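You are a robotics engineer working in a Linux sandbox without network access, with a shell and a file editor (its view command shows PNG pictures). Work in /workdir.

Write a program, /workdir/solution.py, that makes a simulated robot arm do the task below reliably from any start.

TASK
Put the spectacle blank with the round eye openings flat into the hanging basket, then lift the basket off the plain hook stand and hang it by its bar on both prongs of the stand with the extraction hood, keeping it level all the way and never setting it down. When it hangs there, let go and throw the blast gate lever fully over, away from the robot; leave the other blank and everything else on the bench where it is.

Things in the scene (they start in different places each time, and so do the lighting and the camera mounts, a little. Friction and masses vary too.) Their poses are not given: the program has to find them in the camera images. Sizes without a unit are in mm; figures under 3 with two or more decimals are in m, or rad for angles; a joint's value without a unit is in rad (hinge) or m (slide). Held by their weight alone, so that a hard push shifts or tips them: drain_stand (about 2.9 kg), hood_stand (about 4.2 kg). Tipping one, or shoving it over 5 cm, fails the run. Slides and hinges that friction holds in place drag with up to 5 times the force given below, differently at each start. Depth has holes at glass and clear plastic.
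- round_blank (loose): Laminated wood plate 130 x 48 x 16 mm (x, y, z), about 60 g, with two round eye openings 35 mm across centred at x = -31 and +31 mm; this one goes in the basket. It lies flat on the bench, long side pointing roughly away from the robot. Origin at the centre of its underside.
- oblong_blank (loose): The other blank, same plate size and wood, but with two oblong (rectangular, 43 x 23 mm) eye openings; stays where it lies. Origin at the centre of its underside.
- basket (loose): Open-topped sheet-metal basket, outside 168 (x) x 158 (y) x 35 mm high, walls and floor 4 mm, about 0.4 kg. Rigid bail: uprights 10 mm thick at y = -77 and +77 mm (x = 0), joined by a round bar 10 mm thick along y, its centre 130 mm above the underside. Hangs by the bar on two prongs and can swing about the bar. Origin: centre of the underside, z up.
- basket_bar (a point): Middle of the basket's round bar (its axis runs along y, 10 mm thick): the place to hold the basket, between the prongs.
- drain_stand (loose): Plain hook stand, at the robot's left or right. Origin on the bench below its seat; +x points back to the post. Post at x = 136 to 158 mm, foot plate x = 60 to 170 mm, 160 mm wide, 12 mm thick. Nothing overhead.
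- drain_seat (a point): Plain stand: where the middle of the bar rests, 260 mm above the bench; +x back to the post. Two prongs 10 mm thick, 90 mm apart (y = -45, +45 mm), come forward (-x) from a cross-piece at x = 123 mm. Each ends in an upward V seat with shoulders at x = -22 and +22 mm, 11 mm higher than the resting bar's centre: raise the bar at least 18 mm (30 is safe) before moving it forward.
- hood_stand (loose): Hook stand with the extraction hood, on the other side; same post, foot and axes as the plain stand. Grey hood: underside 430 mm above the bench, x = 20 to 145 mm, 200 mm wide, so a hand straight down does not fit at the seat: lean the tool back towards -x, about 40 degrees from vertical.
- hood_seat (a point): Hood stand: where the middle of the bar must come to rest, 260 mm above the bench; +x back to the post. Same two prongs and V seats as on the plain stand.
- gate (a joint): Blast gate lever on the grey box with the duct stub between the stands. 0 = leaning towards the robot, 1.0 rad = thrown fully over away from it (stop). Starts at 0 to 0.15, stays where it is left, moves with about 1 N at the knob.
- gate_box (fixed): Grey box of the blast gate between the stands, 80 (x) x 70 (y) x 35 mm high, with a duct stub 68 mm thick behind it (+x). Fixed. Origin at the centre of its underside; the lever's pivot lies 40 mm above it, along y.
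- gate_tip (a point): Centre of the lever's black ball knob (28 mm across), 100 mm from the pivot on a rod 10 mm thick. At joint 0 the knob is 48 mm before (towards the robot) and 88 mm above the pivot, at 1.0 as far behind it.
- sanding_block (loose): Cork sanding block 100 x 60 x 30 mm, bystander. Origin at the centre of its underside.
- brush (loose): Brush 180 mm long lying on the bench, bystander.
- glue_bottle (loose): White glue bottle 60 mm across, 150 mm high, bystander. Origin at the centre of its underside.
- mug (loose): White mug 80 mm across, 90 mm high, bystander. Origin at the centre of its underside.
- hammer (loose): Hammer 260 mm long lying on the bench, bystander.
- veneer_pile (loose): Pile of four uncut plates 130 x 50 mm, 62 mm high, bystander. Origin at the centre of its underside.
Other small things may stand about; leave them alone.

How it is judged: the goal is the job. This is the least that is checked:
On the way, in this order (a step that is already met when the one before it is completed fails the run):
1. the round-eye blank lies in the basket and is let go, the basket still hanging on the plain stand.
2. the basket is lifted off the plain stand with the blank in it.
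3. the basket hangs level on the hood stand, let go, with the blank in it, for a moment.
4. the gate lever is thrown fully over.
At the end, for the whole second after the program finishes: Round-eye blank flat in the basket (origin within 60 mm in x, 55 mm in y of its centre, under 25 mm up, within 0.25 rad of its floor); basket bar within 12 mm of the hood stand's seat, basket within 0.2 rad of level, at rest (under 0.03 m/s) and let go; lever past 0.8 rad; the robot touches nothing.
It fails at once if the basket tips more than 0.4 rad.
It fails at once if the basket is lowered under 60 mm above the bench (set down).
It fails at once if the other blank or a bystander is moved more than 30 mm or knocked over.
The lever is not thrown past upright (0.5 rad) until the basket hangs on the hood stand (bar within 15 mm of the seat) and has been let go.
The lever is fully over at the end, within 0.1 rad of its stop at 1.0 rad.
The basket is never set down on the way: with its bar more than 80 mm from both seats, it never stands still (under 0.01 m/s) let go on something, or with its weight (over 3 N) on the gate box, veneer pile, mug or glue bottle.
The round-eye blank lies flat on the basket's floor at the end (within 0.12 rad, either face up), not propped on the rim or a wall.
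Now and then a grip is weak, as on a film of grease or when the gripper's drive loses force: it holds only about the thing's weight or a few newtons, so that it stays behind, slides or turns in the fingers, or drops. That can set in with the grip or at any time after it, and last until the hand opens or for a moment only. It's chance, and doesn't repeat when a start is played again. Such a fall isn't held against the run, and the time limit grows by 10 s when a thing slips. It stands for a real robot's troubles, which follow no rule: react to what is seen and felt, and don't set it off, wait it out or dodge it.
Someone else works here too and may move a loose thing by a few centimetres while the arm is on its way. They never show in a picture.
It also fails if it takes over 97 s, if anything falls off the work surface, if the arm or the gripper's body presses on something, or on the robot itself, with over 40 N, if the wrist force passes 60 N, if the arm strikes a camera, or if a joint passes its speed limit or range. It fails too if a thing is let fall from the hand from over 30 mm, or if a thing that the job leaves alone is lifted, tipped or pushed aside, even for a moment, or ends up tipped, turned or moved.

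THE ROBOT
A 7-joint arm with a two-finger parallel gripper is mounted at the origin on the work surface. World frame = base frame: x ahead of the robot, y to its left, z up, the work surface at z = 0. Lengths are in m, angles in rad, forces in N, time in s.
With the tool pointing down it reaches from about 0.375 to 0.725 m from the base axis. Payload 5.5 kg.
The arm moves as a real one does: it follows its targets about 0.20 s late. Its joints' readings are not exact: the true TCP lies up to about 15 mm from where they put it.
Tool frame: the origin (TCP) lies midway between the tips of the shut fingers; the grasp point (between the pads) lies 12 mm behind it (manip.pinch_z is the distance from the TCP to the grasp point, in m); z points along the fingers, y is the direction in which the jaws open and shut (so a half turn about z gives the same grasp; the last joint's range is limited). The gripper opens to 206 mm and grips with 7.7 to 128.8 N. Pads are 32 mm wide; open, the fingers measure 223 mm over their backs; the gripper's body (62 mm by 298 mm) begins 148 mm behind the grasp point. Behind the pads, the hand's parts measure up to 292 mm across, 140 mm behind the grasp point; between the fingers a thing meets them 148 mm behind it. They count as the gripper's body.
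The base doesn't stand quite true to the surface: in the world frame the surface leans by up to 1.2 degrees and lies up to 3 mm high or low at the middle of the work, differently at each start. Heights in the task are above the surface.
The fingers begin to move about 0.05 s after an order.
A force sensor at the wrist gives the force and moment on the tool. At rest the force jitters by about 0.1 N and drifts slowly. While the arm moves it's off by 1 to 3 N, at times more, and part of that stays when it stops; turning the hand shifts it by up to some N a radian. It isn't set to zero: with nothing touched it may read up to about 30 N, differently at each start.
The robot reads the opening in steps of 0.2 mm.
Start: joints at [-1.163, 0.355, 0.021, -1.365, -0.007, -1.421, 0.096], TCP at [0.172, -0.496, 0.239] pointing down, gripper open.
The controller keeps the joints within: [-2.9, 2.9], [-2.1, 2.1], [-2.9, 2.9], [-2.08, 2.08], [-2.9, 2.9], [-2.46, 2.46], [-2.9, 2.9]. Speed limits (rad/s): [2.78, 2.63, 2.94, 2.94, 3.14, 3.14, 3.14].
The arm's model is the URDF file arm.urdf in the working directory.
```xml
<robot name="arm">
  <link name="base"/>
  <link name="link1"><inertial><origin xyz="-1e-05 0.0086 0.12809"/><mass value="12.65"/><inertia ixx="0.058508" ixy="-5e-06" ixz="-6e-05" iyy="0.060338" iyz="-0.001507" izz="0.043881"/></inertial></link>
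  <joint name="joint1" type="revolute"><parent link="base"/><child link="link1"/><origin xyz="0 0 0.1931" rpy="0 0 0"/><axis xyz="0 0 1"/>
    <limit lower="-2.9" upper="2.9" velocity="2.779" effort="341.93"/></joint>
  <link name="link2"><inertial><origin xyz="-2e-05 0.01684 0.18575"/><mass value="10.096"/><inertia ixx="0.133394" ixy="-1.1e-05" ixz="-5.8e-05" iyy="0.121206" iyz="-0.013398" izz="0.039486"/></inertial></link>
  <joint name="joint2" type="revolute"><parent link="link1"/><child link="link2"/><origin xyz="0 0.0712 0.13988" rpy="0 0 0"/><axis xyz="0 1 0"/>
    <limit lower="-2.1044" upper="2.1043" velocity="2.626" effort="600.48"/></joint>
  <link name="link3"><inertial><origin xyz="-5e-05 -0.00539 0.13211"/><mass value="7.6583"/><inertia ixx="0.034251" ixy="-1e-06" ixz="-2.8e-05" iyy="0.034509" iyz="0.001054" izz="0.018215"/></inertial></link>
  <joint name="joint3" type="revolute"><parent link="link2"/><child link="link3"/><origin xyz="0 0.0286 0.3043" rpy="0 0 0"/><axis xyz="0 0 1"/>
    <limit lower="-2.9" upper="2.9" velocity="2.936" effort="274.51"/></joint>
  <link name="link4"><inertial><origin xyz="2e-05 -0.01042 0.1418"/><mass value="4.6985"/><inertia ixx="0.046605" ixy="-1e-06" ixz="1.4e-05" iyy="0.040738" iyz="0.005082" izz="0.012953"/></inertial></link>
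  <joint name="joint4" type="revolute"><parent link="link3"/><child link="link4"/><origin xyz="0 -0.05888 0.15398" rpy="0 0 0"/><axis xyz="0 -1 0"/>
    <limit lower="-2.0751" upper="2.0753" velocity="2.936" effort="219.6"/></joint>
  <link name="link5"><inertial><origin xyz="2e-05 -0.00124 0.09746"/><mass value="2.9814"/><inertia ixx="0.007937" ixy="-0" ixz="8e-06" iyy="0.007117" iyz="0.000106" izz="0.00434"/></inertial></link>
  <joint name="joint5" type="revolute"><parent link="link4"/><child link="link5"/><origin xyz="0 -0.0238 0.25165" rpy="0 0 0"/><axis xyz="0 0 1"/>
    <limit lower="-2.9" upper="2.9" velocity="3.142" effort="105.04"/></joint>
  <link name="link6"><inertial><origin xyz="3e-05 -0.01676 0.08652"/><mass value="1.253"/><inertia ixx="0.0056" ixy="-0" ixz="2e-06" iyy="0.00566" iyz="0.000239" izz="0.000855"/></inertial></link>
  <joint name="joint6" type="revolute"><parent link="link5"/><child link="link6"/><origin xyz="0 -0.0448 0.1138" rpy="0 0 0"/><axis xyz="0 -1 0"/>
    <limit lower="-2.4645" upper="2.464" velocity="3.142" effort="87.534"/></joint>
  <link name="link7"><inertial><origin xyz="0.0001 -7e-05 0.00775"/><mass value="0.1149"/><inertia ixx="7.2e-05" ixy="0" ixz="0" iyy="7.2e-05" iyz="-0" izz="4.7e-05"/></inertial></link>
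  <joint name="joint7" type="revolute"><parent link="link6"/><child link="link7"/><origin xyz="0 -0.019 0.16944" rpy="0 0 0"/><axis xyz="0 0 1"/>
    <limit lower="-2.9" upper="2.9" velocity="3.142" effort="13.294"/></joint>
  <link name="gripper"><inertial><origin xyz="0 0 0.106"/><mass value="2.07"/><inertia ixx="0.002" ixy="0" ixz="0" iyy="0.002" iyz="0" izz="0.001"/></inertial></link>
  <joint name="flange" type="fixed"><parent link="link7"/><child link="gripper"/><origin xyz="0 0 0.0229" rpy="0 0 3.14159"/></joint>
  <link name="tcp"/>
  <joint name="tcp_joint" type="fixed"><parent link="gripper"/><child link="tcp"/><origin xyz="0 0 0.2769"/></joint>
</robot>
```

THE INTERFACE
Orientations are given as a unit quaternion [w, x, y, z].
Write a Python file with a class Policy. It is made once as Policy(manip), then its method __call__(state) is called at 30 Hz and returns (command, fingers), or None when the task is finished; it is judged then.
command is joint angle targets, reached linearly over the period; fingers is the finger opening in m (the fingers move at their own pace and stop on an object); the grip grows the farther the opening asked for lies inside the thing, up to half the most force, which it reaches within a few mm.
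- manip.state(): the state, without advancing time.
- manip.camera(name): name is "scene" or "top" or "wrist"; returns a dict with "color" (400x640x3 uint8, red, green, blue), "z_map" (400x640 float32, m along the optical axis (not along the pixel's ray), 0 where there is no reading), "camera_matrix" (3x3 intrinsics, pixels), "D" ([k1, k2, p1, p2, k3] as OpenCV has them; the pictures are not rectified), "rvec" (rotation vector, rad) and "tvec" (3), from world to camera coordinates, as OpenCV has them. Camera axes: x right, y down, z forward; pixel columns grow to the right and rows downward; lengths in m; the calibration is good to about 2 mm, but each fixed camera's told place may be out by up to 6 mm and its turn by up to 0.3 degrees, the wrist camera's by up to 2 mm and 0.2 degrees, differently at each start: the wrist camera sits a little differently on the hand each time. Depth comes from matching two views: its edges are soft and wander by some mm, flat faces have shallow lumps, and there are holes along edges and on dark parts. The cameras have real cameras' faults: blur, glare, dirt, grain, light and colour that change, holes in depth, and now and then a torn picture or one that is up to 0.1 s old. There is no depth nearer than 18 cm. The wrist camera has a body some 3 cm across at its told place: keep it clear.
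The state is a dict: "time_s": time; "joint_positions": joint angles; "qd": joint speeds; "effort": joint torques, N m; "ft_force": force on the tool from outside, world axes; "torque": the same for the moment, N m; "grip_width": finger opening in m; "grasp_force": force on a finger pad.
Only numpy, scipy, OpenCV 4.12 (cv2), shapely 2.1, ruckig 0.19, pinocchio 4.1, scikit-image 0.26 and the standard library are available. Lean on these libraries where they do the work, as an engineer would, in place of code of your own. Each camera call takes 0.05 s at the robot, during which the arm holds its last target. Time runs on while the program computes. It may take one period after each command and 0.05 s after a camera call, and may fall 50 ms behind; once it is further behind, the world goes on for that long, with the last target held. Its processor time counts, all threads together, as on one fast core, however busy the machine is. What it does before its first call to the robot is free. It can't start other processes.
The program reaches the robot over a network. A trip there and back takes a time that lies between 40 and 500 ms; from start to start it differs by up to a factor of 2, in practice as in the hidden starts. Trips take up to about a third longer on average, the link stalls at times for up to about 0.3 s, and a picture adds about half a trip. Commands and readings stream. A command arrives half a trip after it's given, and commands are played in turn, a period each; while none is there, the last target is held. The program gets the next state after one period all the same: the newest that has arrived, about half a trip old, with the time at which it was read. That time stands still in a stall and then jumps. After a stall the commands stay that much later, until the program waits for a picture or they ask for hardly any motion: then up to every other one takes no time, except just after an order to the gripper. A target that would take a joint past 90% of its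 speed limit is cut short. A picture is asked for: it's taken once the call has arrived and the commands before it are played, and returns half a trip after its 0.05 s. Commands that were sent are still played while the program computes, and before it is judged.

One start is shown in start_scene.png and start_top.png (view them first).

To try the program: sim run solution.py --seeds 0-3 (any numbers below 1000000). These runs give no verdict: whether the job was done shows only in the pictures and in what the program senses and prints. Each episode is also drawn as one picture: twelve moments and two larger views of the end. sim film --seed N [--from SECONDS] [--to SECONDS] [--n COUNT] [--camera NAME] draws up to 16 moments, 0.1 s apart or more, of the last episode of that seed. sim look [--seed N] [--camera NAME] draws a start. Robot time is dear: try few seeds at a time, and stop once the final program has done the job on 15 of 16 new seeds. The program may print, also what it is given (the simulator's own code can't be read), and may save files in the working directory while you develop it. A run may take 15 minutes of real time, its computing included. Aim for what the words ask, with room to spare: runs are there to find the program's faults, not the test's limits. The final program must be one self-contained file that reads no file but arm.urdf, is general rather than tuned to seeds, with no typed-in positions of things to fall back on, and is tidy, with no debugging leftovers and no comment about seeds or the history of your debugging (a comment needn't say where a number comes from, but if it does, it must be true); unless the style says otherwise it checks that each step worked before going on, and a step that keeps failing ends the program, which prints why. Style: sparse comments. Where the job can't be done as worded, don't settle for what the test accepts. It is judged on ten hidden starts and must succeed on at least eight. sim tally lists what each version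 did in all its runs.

View /workdir/start_scene.png

View /workdir/start_top.png

```bash
cd /workdir; ls -la; sim --help; sim run --help; sim look --help; sim film --help; nproc; python -V; python -c "import matplotlib"
```

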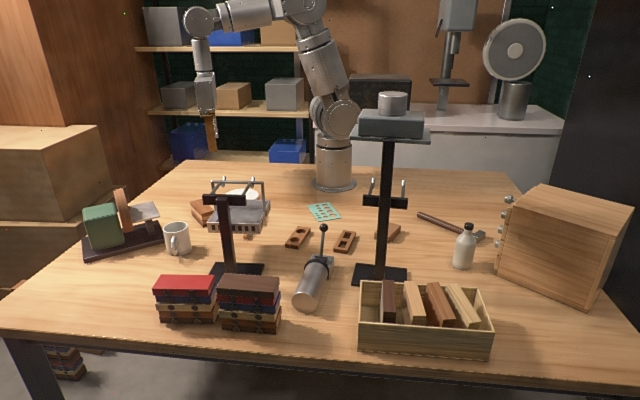

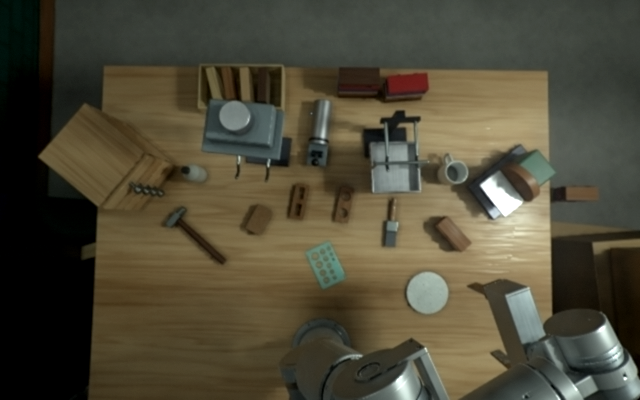

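```text
total 620
drwxr-xr-x  3 agent agent   4096 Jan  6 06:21 .
drwxr-xr-x 23 root  root    4096 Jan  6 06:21 ..
-rw-r--r--  1 agent agent   3490 Jan  1  1970 arm.urdf
drwxr-xr-x  2 agent agent   4096 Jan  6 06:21 pics
-rw-r--r--  1 agent agent 341452 Jan  1  1970 start_scene.png
-rw-r--r--  1 agent agent 273950 Jan  1  1970 start_top.png
usage: sim [-h] {run,look,film,tally} ...

positional arguments:
  {run,look,film,tally}

options:
  -h, --help            show this help message and exit
usage: sim run [-h] [--seeds SEEDS] [--film] program

positional arguments:
  program

options:
  -h, --help     show this help message and exit
  --seeds SEEDS
  --film
usage: sim look [-h] [--seed SEED] [--camera CAMERA]

options:
  -h, --help       show this help message and exit
  --seed SEED
  --camera CAMERA
usage: sim film [-h] [--seed SEED] [--from START] [--to STOP] [--n N]
                [--camera CAMERA]

options:
  -h, --help       show this help message and exit
  --seed SEED
  --from START
  --to STOP
  --n N
  --camera CAMERA
4
Python 3.13.15
Traceback (most recent call last):
  File "<string>", line 1, in <module>
    import matplotlib
ModuleNotFoundError: No module named 'matplotlib'
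```

```bash
cd /workdir; for s in 1 2 3; do sim look --seed $s --camera top; done; sim look --seed 1 --camera wrist; sim look --seed 1; ls pics; sim tally
```

```text
picture: /workdir/pics/look_1.png
picture: /workdir/pics/look_2.png
picture: /workdir/pics/look_3.png
picture: /workdir/pics/look_4.png
picture: /workdir/pics/look_5.png
look_1.png
look_2.png
look_3.png
look_4.png
look_5.png
no runs yet
```

```bash
cd /workdir; python -c "
import cv2,numpy as np
im=[cv2.imread(f'pics/look_{i}.png') for i in range(1,6)]
print([i.shape for i in im])
im.append(im[0]*0)
cv2.imwrite('m.png',np.vstack([np.hstack(im[i:i+2]) for i in (0,2,4)]))"
```

View /workdir/m.png

```text
[(400, 640, 3), (400, 640, 3), (400, 640, 3), (400, 640, 3), (400, 640, 3)]
```

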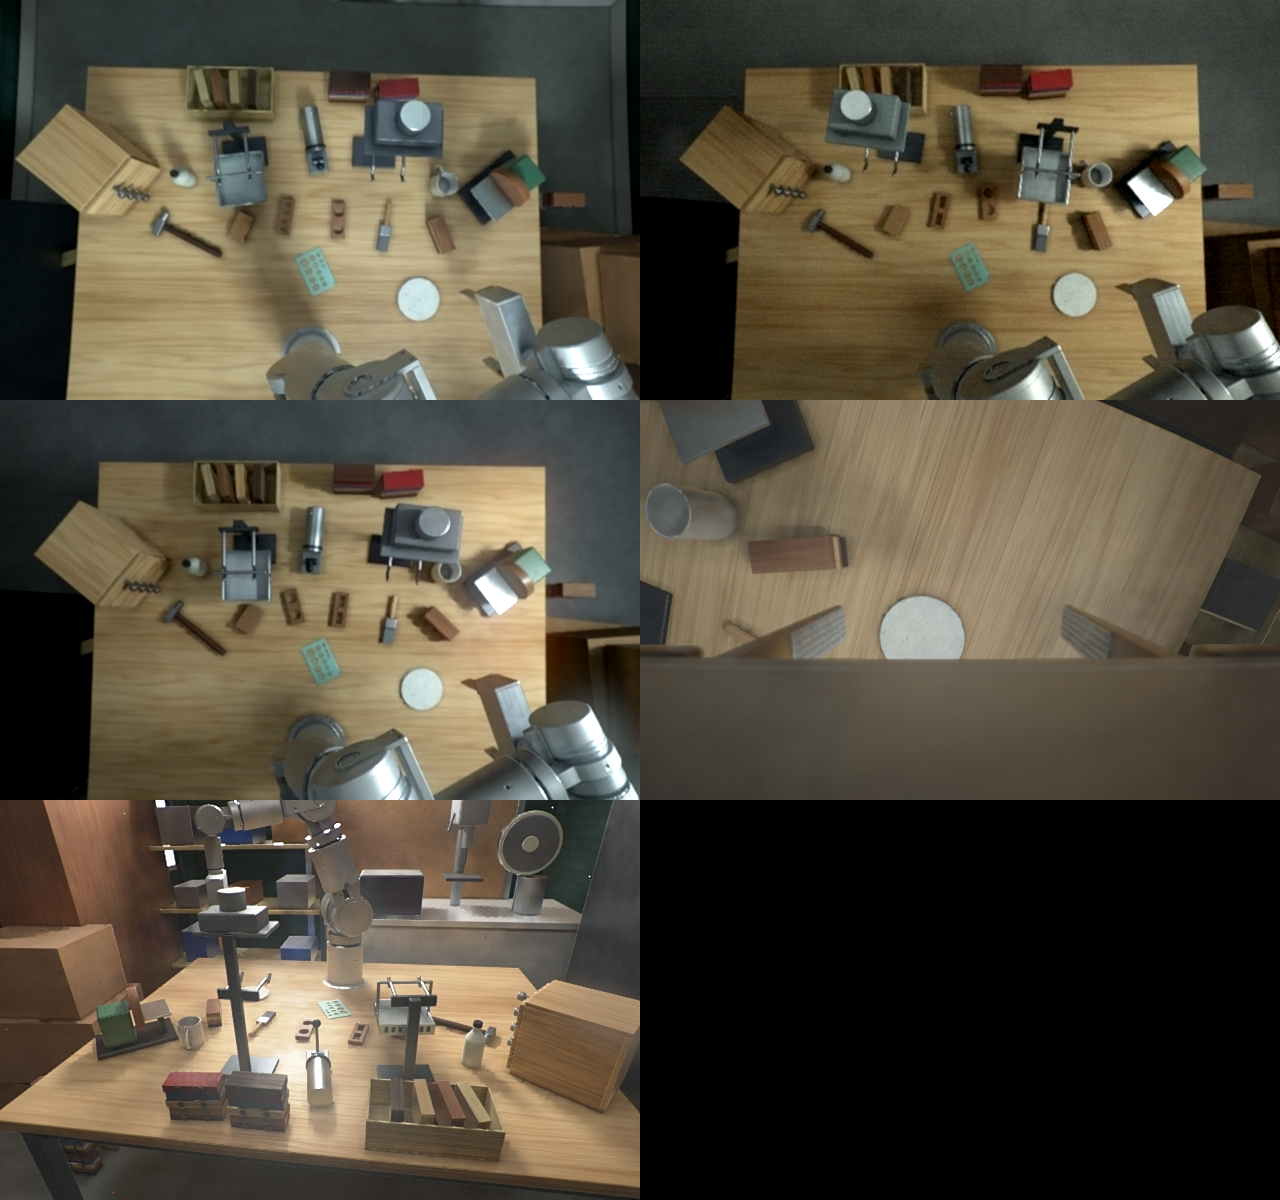

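```bash
cd /workdir; mkdir -p dev data; cat > dev/p0.py <<'E'
import numpy as np, pickle, time
class Policy:
    def __init__(s,m): s.m=m; s.n=0; print([a for a in dir(m) if not a.startswith('_')], m.pinch_z)
    def __call__(s,st):
        if s.n==0:
            print(st)
            d={}
            for c in ('top','scene','wrist'):
                d[c]=s.m.camera(c); print(c,s.m.state()['time_s'])
            d['st']=st
            pickle.dump(d,open('data/p0_%d.pkl'%(time.time()*10),'wb'))
            s.q=np.array(st['joint_positions'])
        s.n+=1
        if s.n>3: return None
        return s.q,0.2
E
sim run dev/p0.py --seeds 0-1; ls data pics
```

```text
seed 0: ran (2.11 s)
  peaks (forces smoothed over 0.04 s; joint_speed as a share of its limit): {'wrist_N': 0.04, 'joint_speed': 0.0}
  printed:
    ['Unreachable', 'camera', 'pinch_z', 'state'] 0.0115
    {'time_s': 0.0, 'joint_positions': array([-1.16250886,  0.35516486,  0.02128359, -1.36592713, -0.00733294,
           -1.42153588,  0.09552522]), 'qd': array([-0.00190076, -0.00076223, -0.00146776, -0.00024285,  0.00077732,
            0.00337669,  0.00036614]), 'effort': array([-4.71180760e-01, -7.27517113e+01, -3.60832786e+00,  2.88727431e+01,
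           -2.13569723e+00,  3.47082169e-02,  3.87835498e-02]), 'ft_force': array([ 2.89446231,  5.4254135 , -9.07878058]), 'torque': array([ 0.17277901, -0.0131834 ,  0.04393639]), 'grasp_force': 0.0, 'grip_width': 0.205656}
    top 0.1583
    scene 0.3833
    wrist 0.6
seed 1: ran (1.96 s)
  peaks (forces smoothed over 0.04 s; joint_speed as a share of its limit): {'wrist_N': 0.09, 'joint_speed': 0.0}
  printed:
    ['Unreachable', 'camera', 'pinch_z', 'state'] 0.0115
    {'time_s': 0.0, 'joint_positions': array([-1.162507  ,  0.35518124,  0.02125175, -1.36593598, -0.00733287,
           -1.42149214,  0.09549335]), 'qd': array([-0.0016752 , -0.00017183,  0.00179917,  0.00183895,  0.00122461,
            0.00107616,  0.00066535]), 'effort': array([ 8.91219464e-01, -7.31386943e+01, -3.01475481e+00,  3.78970639e+01,
           -1.95845919e+00,  2.51964038e-02,  3.78281003e-02]), 'ft_force': array([ 0.76987895, -5.27041392, -2.34373613]), 'torque': array([ 0.01726644, -0.01595503,  0.01240458]), 'grasp_force': 0.0, 'grip_width': 0.205656}
    top 0.1333
    scene 0.3167
    wrist 0.4833
seed 0 drawn, picture: /workdir/pics/film_2_0.png
seed 1 drawn, picture: /workdir/pics/film_2_1.png
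2 run
data:
p0_17992166378.pkl
p0_17992166420.pkl

pics:
film_2_0.png
film_2_1.png
look_1.png
look_2.png
look_3.png
look_4.png
look_5.png
```

```bash
cd /workdir; cat > dev/a0.py <<'E'
import pickle,glob,numpy as np,cv2,pinocchio as pin
np.set_printoptions(precision=4,suppress=True,linewidth=150)
M=pin.buildModelFromUrdf('arm.urdf');D=M.createData()
ims=[]
for f in sorted(glob.glob('data/p0*')):
    d=pickle.load(open(f,'rb'))
    pin.framesForwardKinematics(M,D,d['st']['joint_positions']);T=D.oMf[M.getFrameId('tcp')].homogeneous
    print(T)
    for c in ('top','scene','wrist'):
        k=d[c];R=cv2.Rodrigues(np.array(k['rvec']))[0];C=np.eye(4);C[:3,:3]=R.T;C[:3,3]=-R.T@k['tvec']
        print(c,list(k),k['camera_matrix'].ravel(),k['D'],C[:3,3],C[:3,2])
        if c=='wrist':print(np.linalg.inv(T)@C)
        z=k['z_map'];v,u=np.mgrid[:400,:640]
        n=cv2.undistortPoints(np.stack([u,v],-1).reshape(-1,1,2).astype(float),np.array(k['camera_matrix']),np.array(k['D'])).reshape(400,640,2)
        P=np.dstack([n*z[...,None],z])@R+C[:3,3]
        h=cv2.applyColorMap(np.clip((P[...,2]+.03)/.35*255,0,255).astype(np.uint8),cv2.COLORMAP_TURBO);h[z==0]=0
        ims.append(np.hstack([k['color'][...,::-1],h]))
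cv2.imwrite('m.png',np.vstack(ims[:3]))
cv2.imwrite('m2.png',cv2.resize(ims[0][40:280,160:480],None,fx=4,fy=4,interpolation=cv2.INTER_CUBIC))
E
python dev/a0.py
```

View /workdir/m.png

View /workdir/pics/film_2_0.png

```text
[[ 0.3277 -0.9448 -0.0003  0.1719]
 [-0.9448 -0.3277  0.0009 -0.4956]
 [-0.0009 -0.     -1.      0.2381]
 [ 0.      0.      0.      1.    ]]
top ['color', 'z_map', 'camera_matrix', 'D', 'rvec', 'tvec'] [363.3556   0.     319.5      0.     363.3556 199.5      0.       0.       1.    ] [-0.05  0.06  0.    0.    0.  ] [0.4918 0.0164 1.3247] [ 0.051  -0.0245 -0.9984]
scene ['color', 'z_map', 'camera_matrix', 'D', 'rvec', 'tvec'] [390.7    0.   324.14   0.   390.15 202.49   0.     0.     1.  ] [-0.0551  0.0623 -0.0006  0.0009 -0.0206] [1.7047 0.1685 0.687 ] [-0.8945 -0.141  -0.4242]
wrist ['color', 'z_map', 'camera_matrix', 'D', 'rvec', 'tvec'] [278.1111   0.     319.5      0.     282.0556 199.5      0.       0.       1.    ] [-0.0428 -0.001   0.      0.      0.    ] [ 0.1903 -0.5603  0.4961] [-0.0585  0.1698 -0.9837]
[[ 0.0003 -0.9839 -0.1786  0.0669]
 [ 1.      0.0004 -0.0003  0.0038]
 [ 0.0004 -0.1786  0.9839 -0.258 ]
 [ 0.      0.      0.      1.    ]]
[[ 0.3277 -0.9448 -0.0003  0.1719]
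 [-0.9448 -0.3277  0.0009 -0.4956]
 [-0.001  -0.0001 -1.      0.2381]
 [ 0.      0.      0.      1.    ]]
top ['color', 'z_map', 'camera_matrix', 'D', 'rvec', 'tvec'] [363.3556   0.     319.5      0.     363.3556 199.5      0.       0.       1.    ] [-0.05  0.06  0.    0.    0.  ] [ 0.471  -0.0207  1.3444] [ 0.0645  0.0127 -0.9978]
scene ['color', 'z_map', 'camera_matrix', 'D', 'rvec', 'tvec'] [390.7    0.   324.14   0.   390.15 202.49   0.     0.     1.  ] [-0.0551  0.0623 -0.0006  0.0009 -0.0206] [1.7093 0.1391 0.7098] [-0.8998 -0.1147 -0.4209]
wrist ['color', 'z_map', 'camera_matrix', 'D', 'rvec', 'tvec'] [278.1111   0.     319.5      0.     282.0556 199.5      0.       0.       1.    ] [-0.0428 -0.001   0.      0.      0.    ] [ 0.1903 -0.5602  0.4958] [-0.0587  0.1703 -0.9836]
[[ 0.0004 -0.9838 -0.1792  0.0667]
 [ 1.      0.0004 -0.0002  0.0038]
 [ 0.0003 -0.1792  0.9838 -0.2578]
 [ 0.      0.      0.      1.    ]]
```

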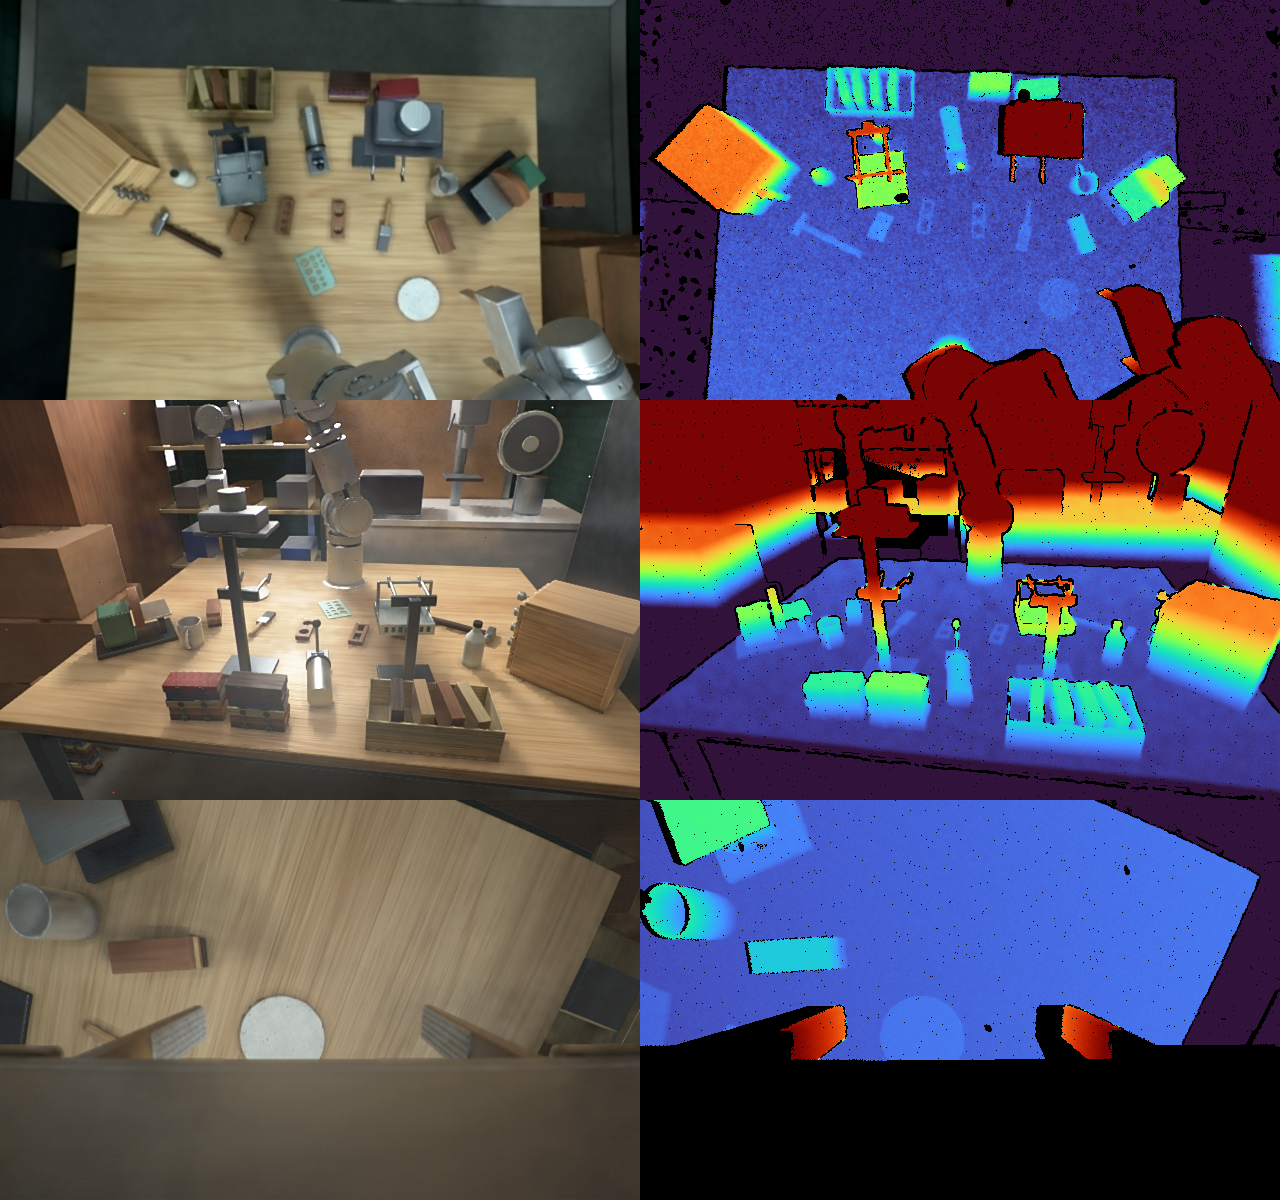

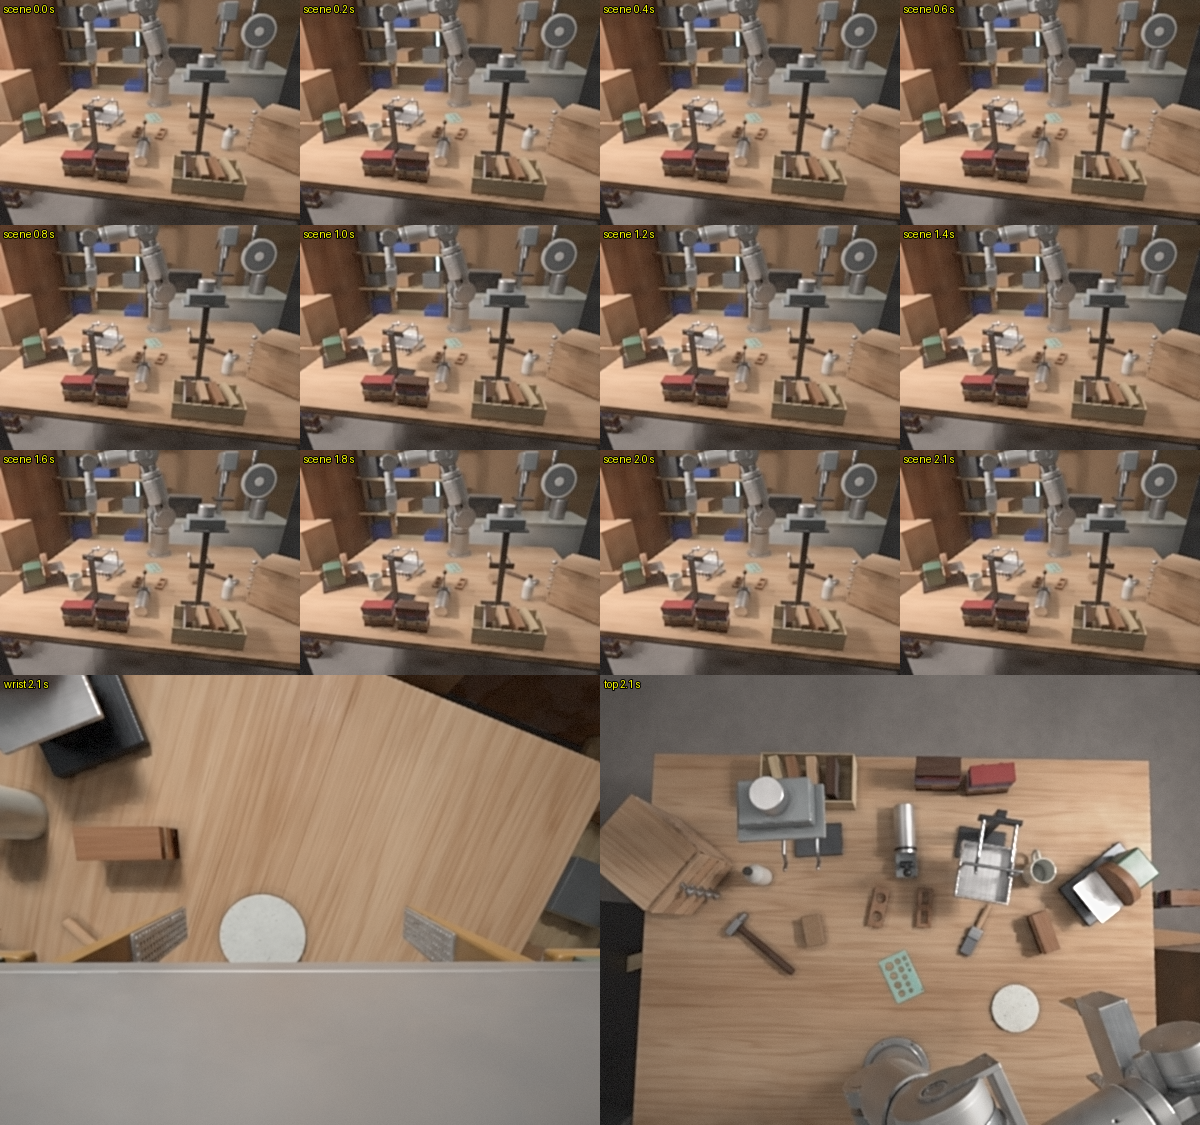

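```bash
cd /workdir; sim run dev/p0.py --seeds 2-9 | grep -E "seed|wrist "| grep -v drawn; cat > dev/a1.py <<'E'
import pickle,glob,numpy as np,cv2
np.set_printoptions(precision=4,suppress=True,linewidth=150)
def cloud(k):
    R=cv2.Rodrigues(np.array(k['rvec']))[0];z=k['z_map'];v,u=np.mgrid[:400,:640]
    n=cv2.undistortPoints(np.stack([u,v],-1).reshape(-1,1,2).astype(float),np.array(k['camera_matrix']),np.array(k['D'])).reshape(400,640,2)
    return (np.dstack([n*z[...,None],z])-k['tvec'])@R
ims=[]
for f in sorted(glob.glob('data/p0*')):
    k=pickle.load(open(f,'rb'))['top'];P=cloud(k)[k['z_map']>0]
    Q=P[(abs(P[:,2])<.03)&(abs(P[:,1])<.6)&(P[:,0]>.15)];A=np.c_[Q[:,:2],np.ones(len(Q))];m=np.ones(len(Q),bool)
    for t in (.01,.006,.005,.005):
        c=np.linalg.lstsq(A[m],Q[m,2],rcond=None)[0];m=abs(A@c-Q[:,2])<t
    print(c,(A@c-Q[:,2])[m].std())
    h=P[:,2]-P[:,:2]@c[:2]-c[2];o=np.argsort(h);P=P[o];h=h[o]
    im=np.zeros((300,500,3),np.uint8);col=cv2.applyColorMap(np.clip((h+.01)/.55,0,1).__pow__(.6).__mul__(255).astype(np.uint8)[:,None],cv2.COLORMAP_TURBO)[:,0]
    r=((.92-P[:,0])/.002).astype(int);cc=((.5-P[:,1])/.002).astype(int);m=(r>=0)&(r<299)&(cc>=0)&(cc<499)
    for i in np.where(m)[0]: im[r[i]:r[i]+2,cc[i]:cc[i]+2]=col[i]
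    for x in (.4,.5,.6,.7,.8): im[int((.92-x)/.002),::4]=255
    im[::4,::50]=255
    ims.append(im)
cv2.imwrite('m.png',np.vstack([np.hstack(ims[i:i+3]) for i in (0,3,6)]))
E
python dev/a1.py
```

View /workdir/m.png

```text
seed 2: ran (2.07 s)
    wrist 0.5583
seed 3: ran (1.98 s)
    wrist 0.475
seed 4: ran (1.99 s)
    wrist 0.5
seed 5: ran (1.97 s)
    wrist 0.475
seed 6: ran (2.01 s)
    wrist 0.5167
seed 7: ran (1.95 s)
    wrist 0.4667
seed 8: ran (2.07 s)
    wrist 0.5667
seed 9: ran (2.21 s)
    wrist 0.65
[-0.0173  0.0035  0.0085] 0.00265945017148073
[-0.0034  0.0105  0.0078] 0.002663501014920926
[ 0.0171  0.0034 -0.0083] 0.0026729770817881682
[0.0032 0.0148 0.0014] 0.002655714795256707
[-0.0146 -0.0035  0.0034] 0.002697924703768562
[-0.0008  0.0171 -0.0039] 0.002691645608897819
[-0.0132 -0.0001  0.0102] 0.002659162693205157
[ 0.0134  0.0152 -0.0088] 0.002682920084250099
[-0.0071 -0.0016  0.0065] 0.002680523001451982
```

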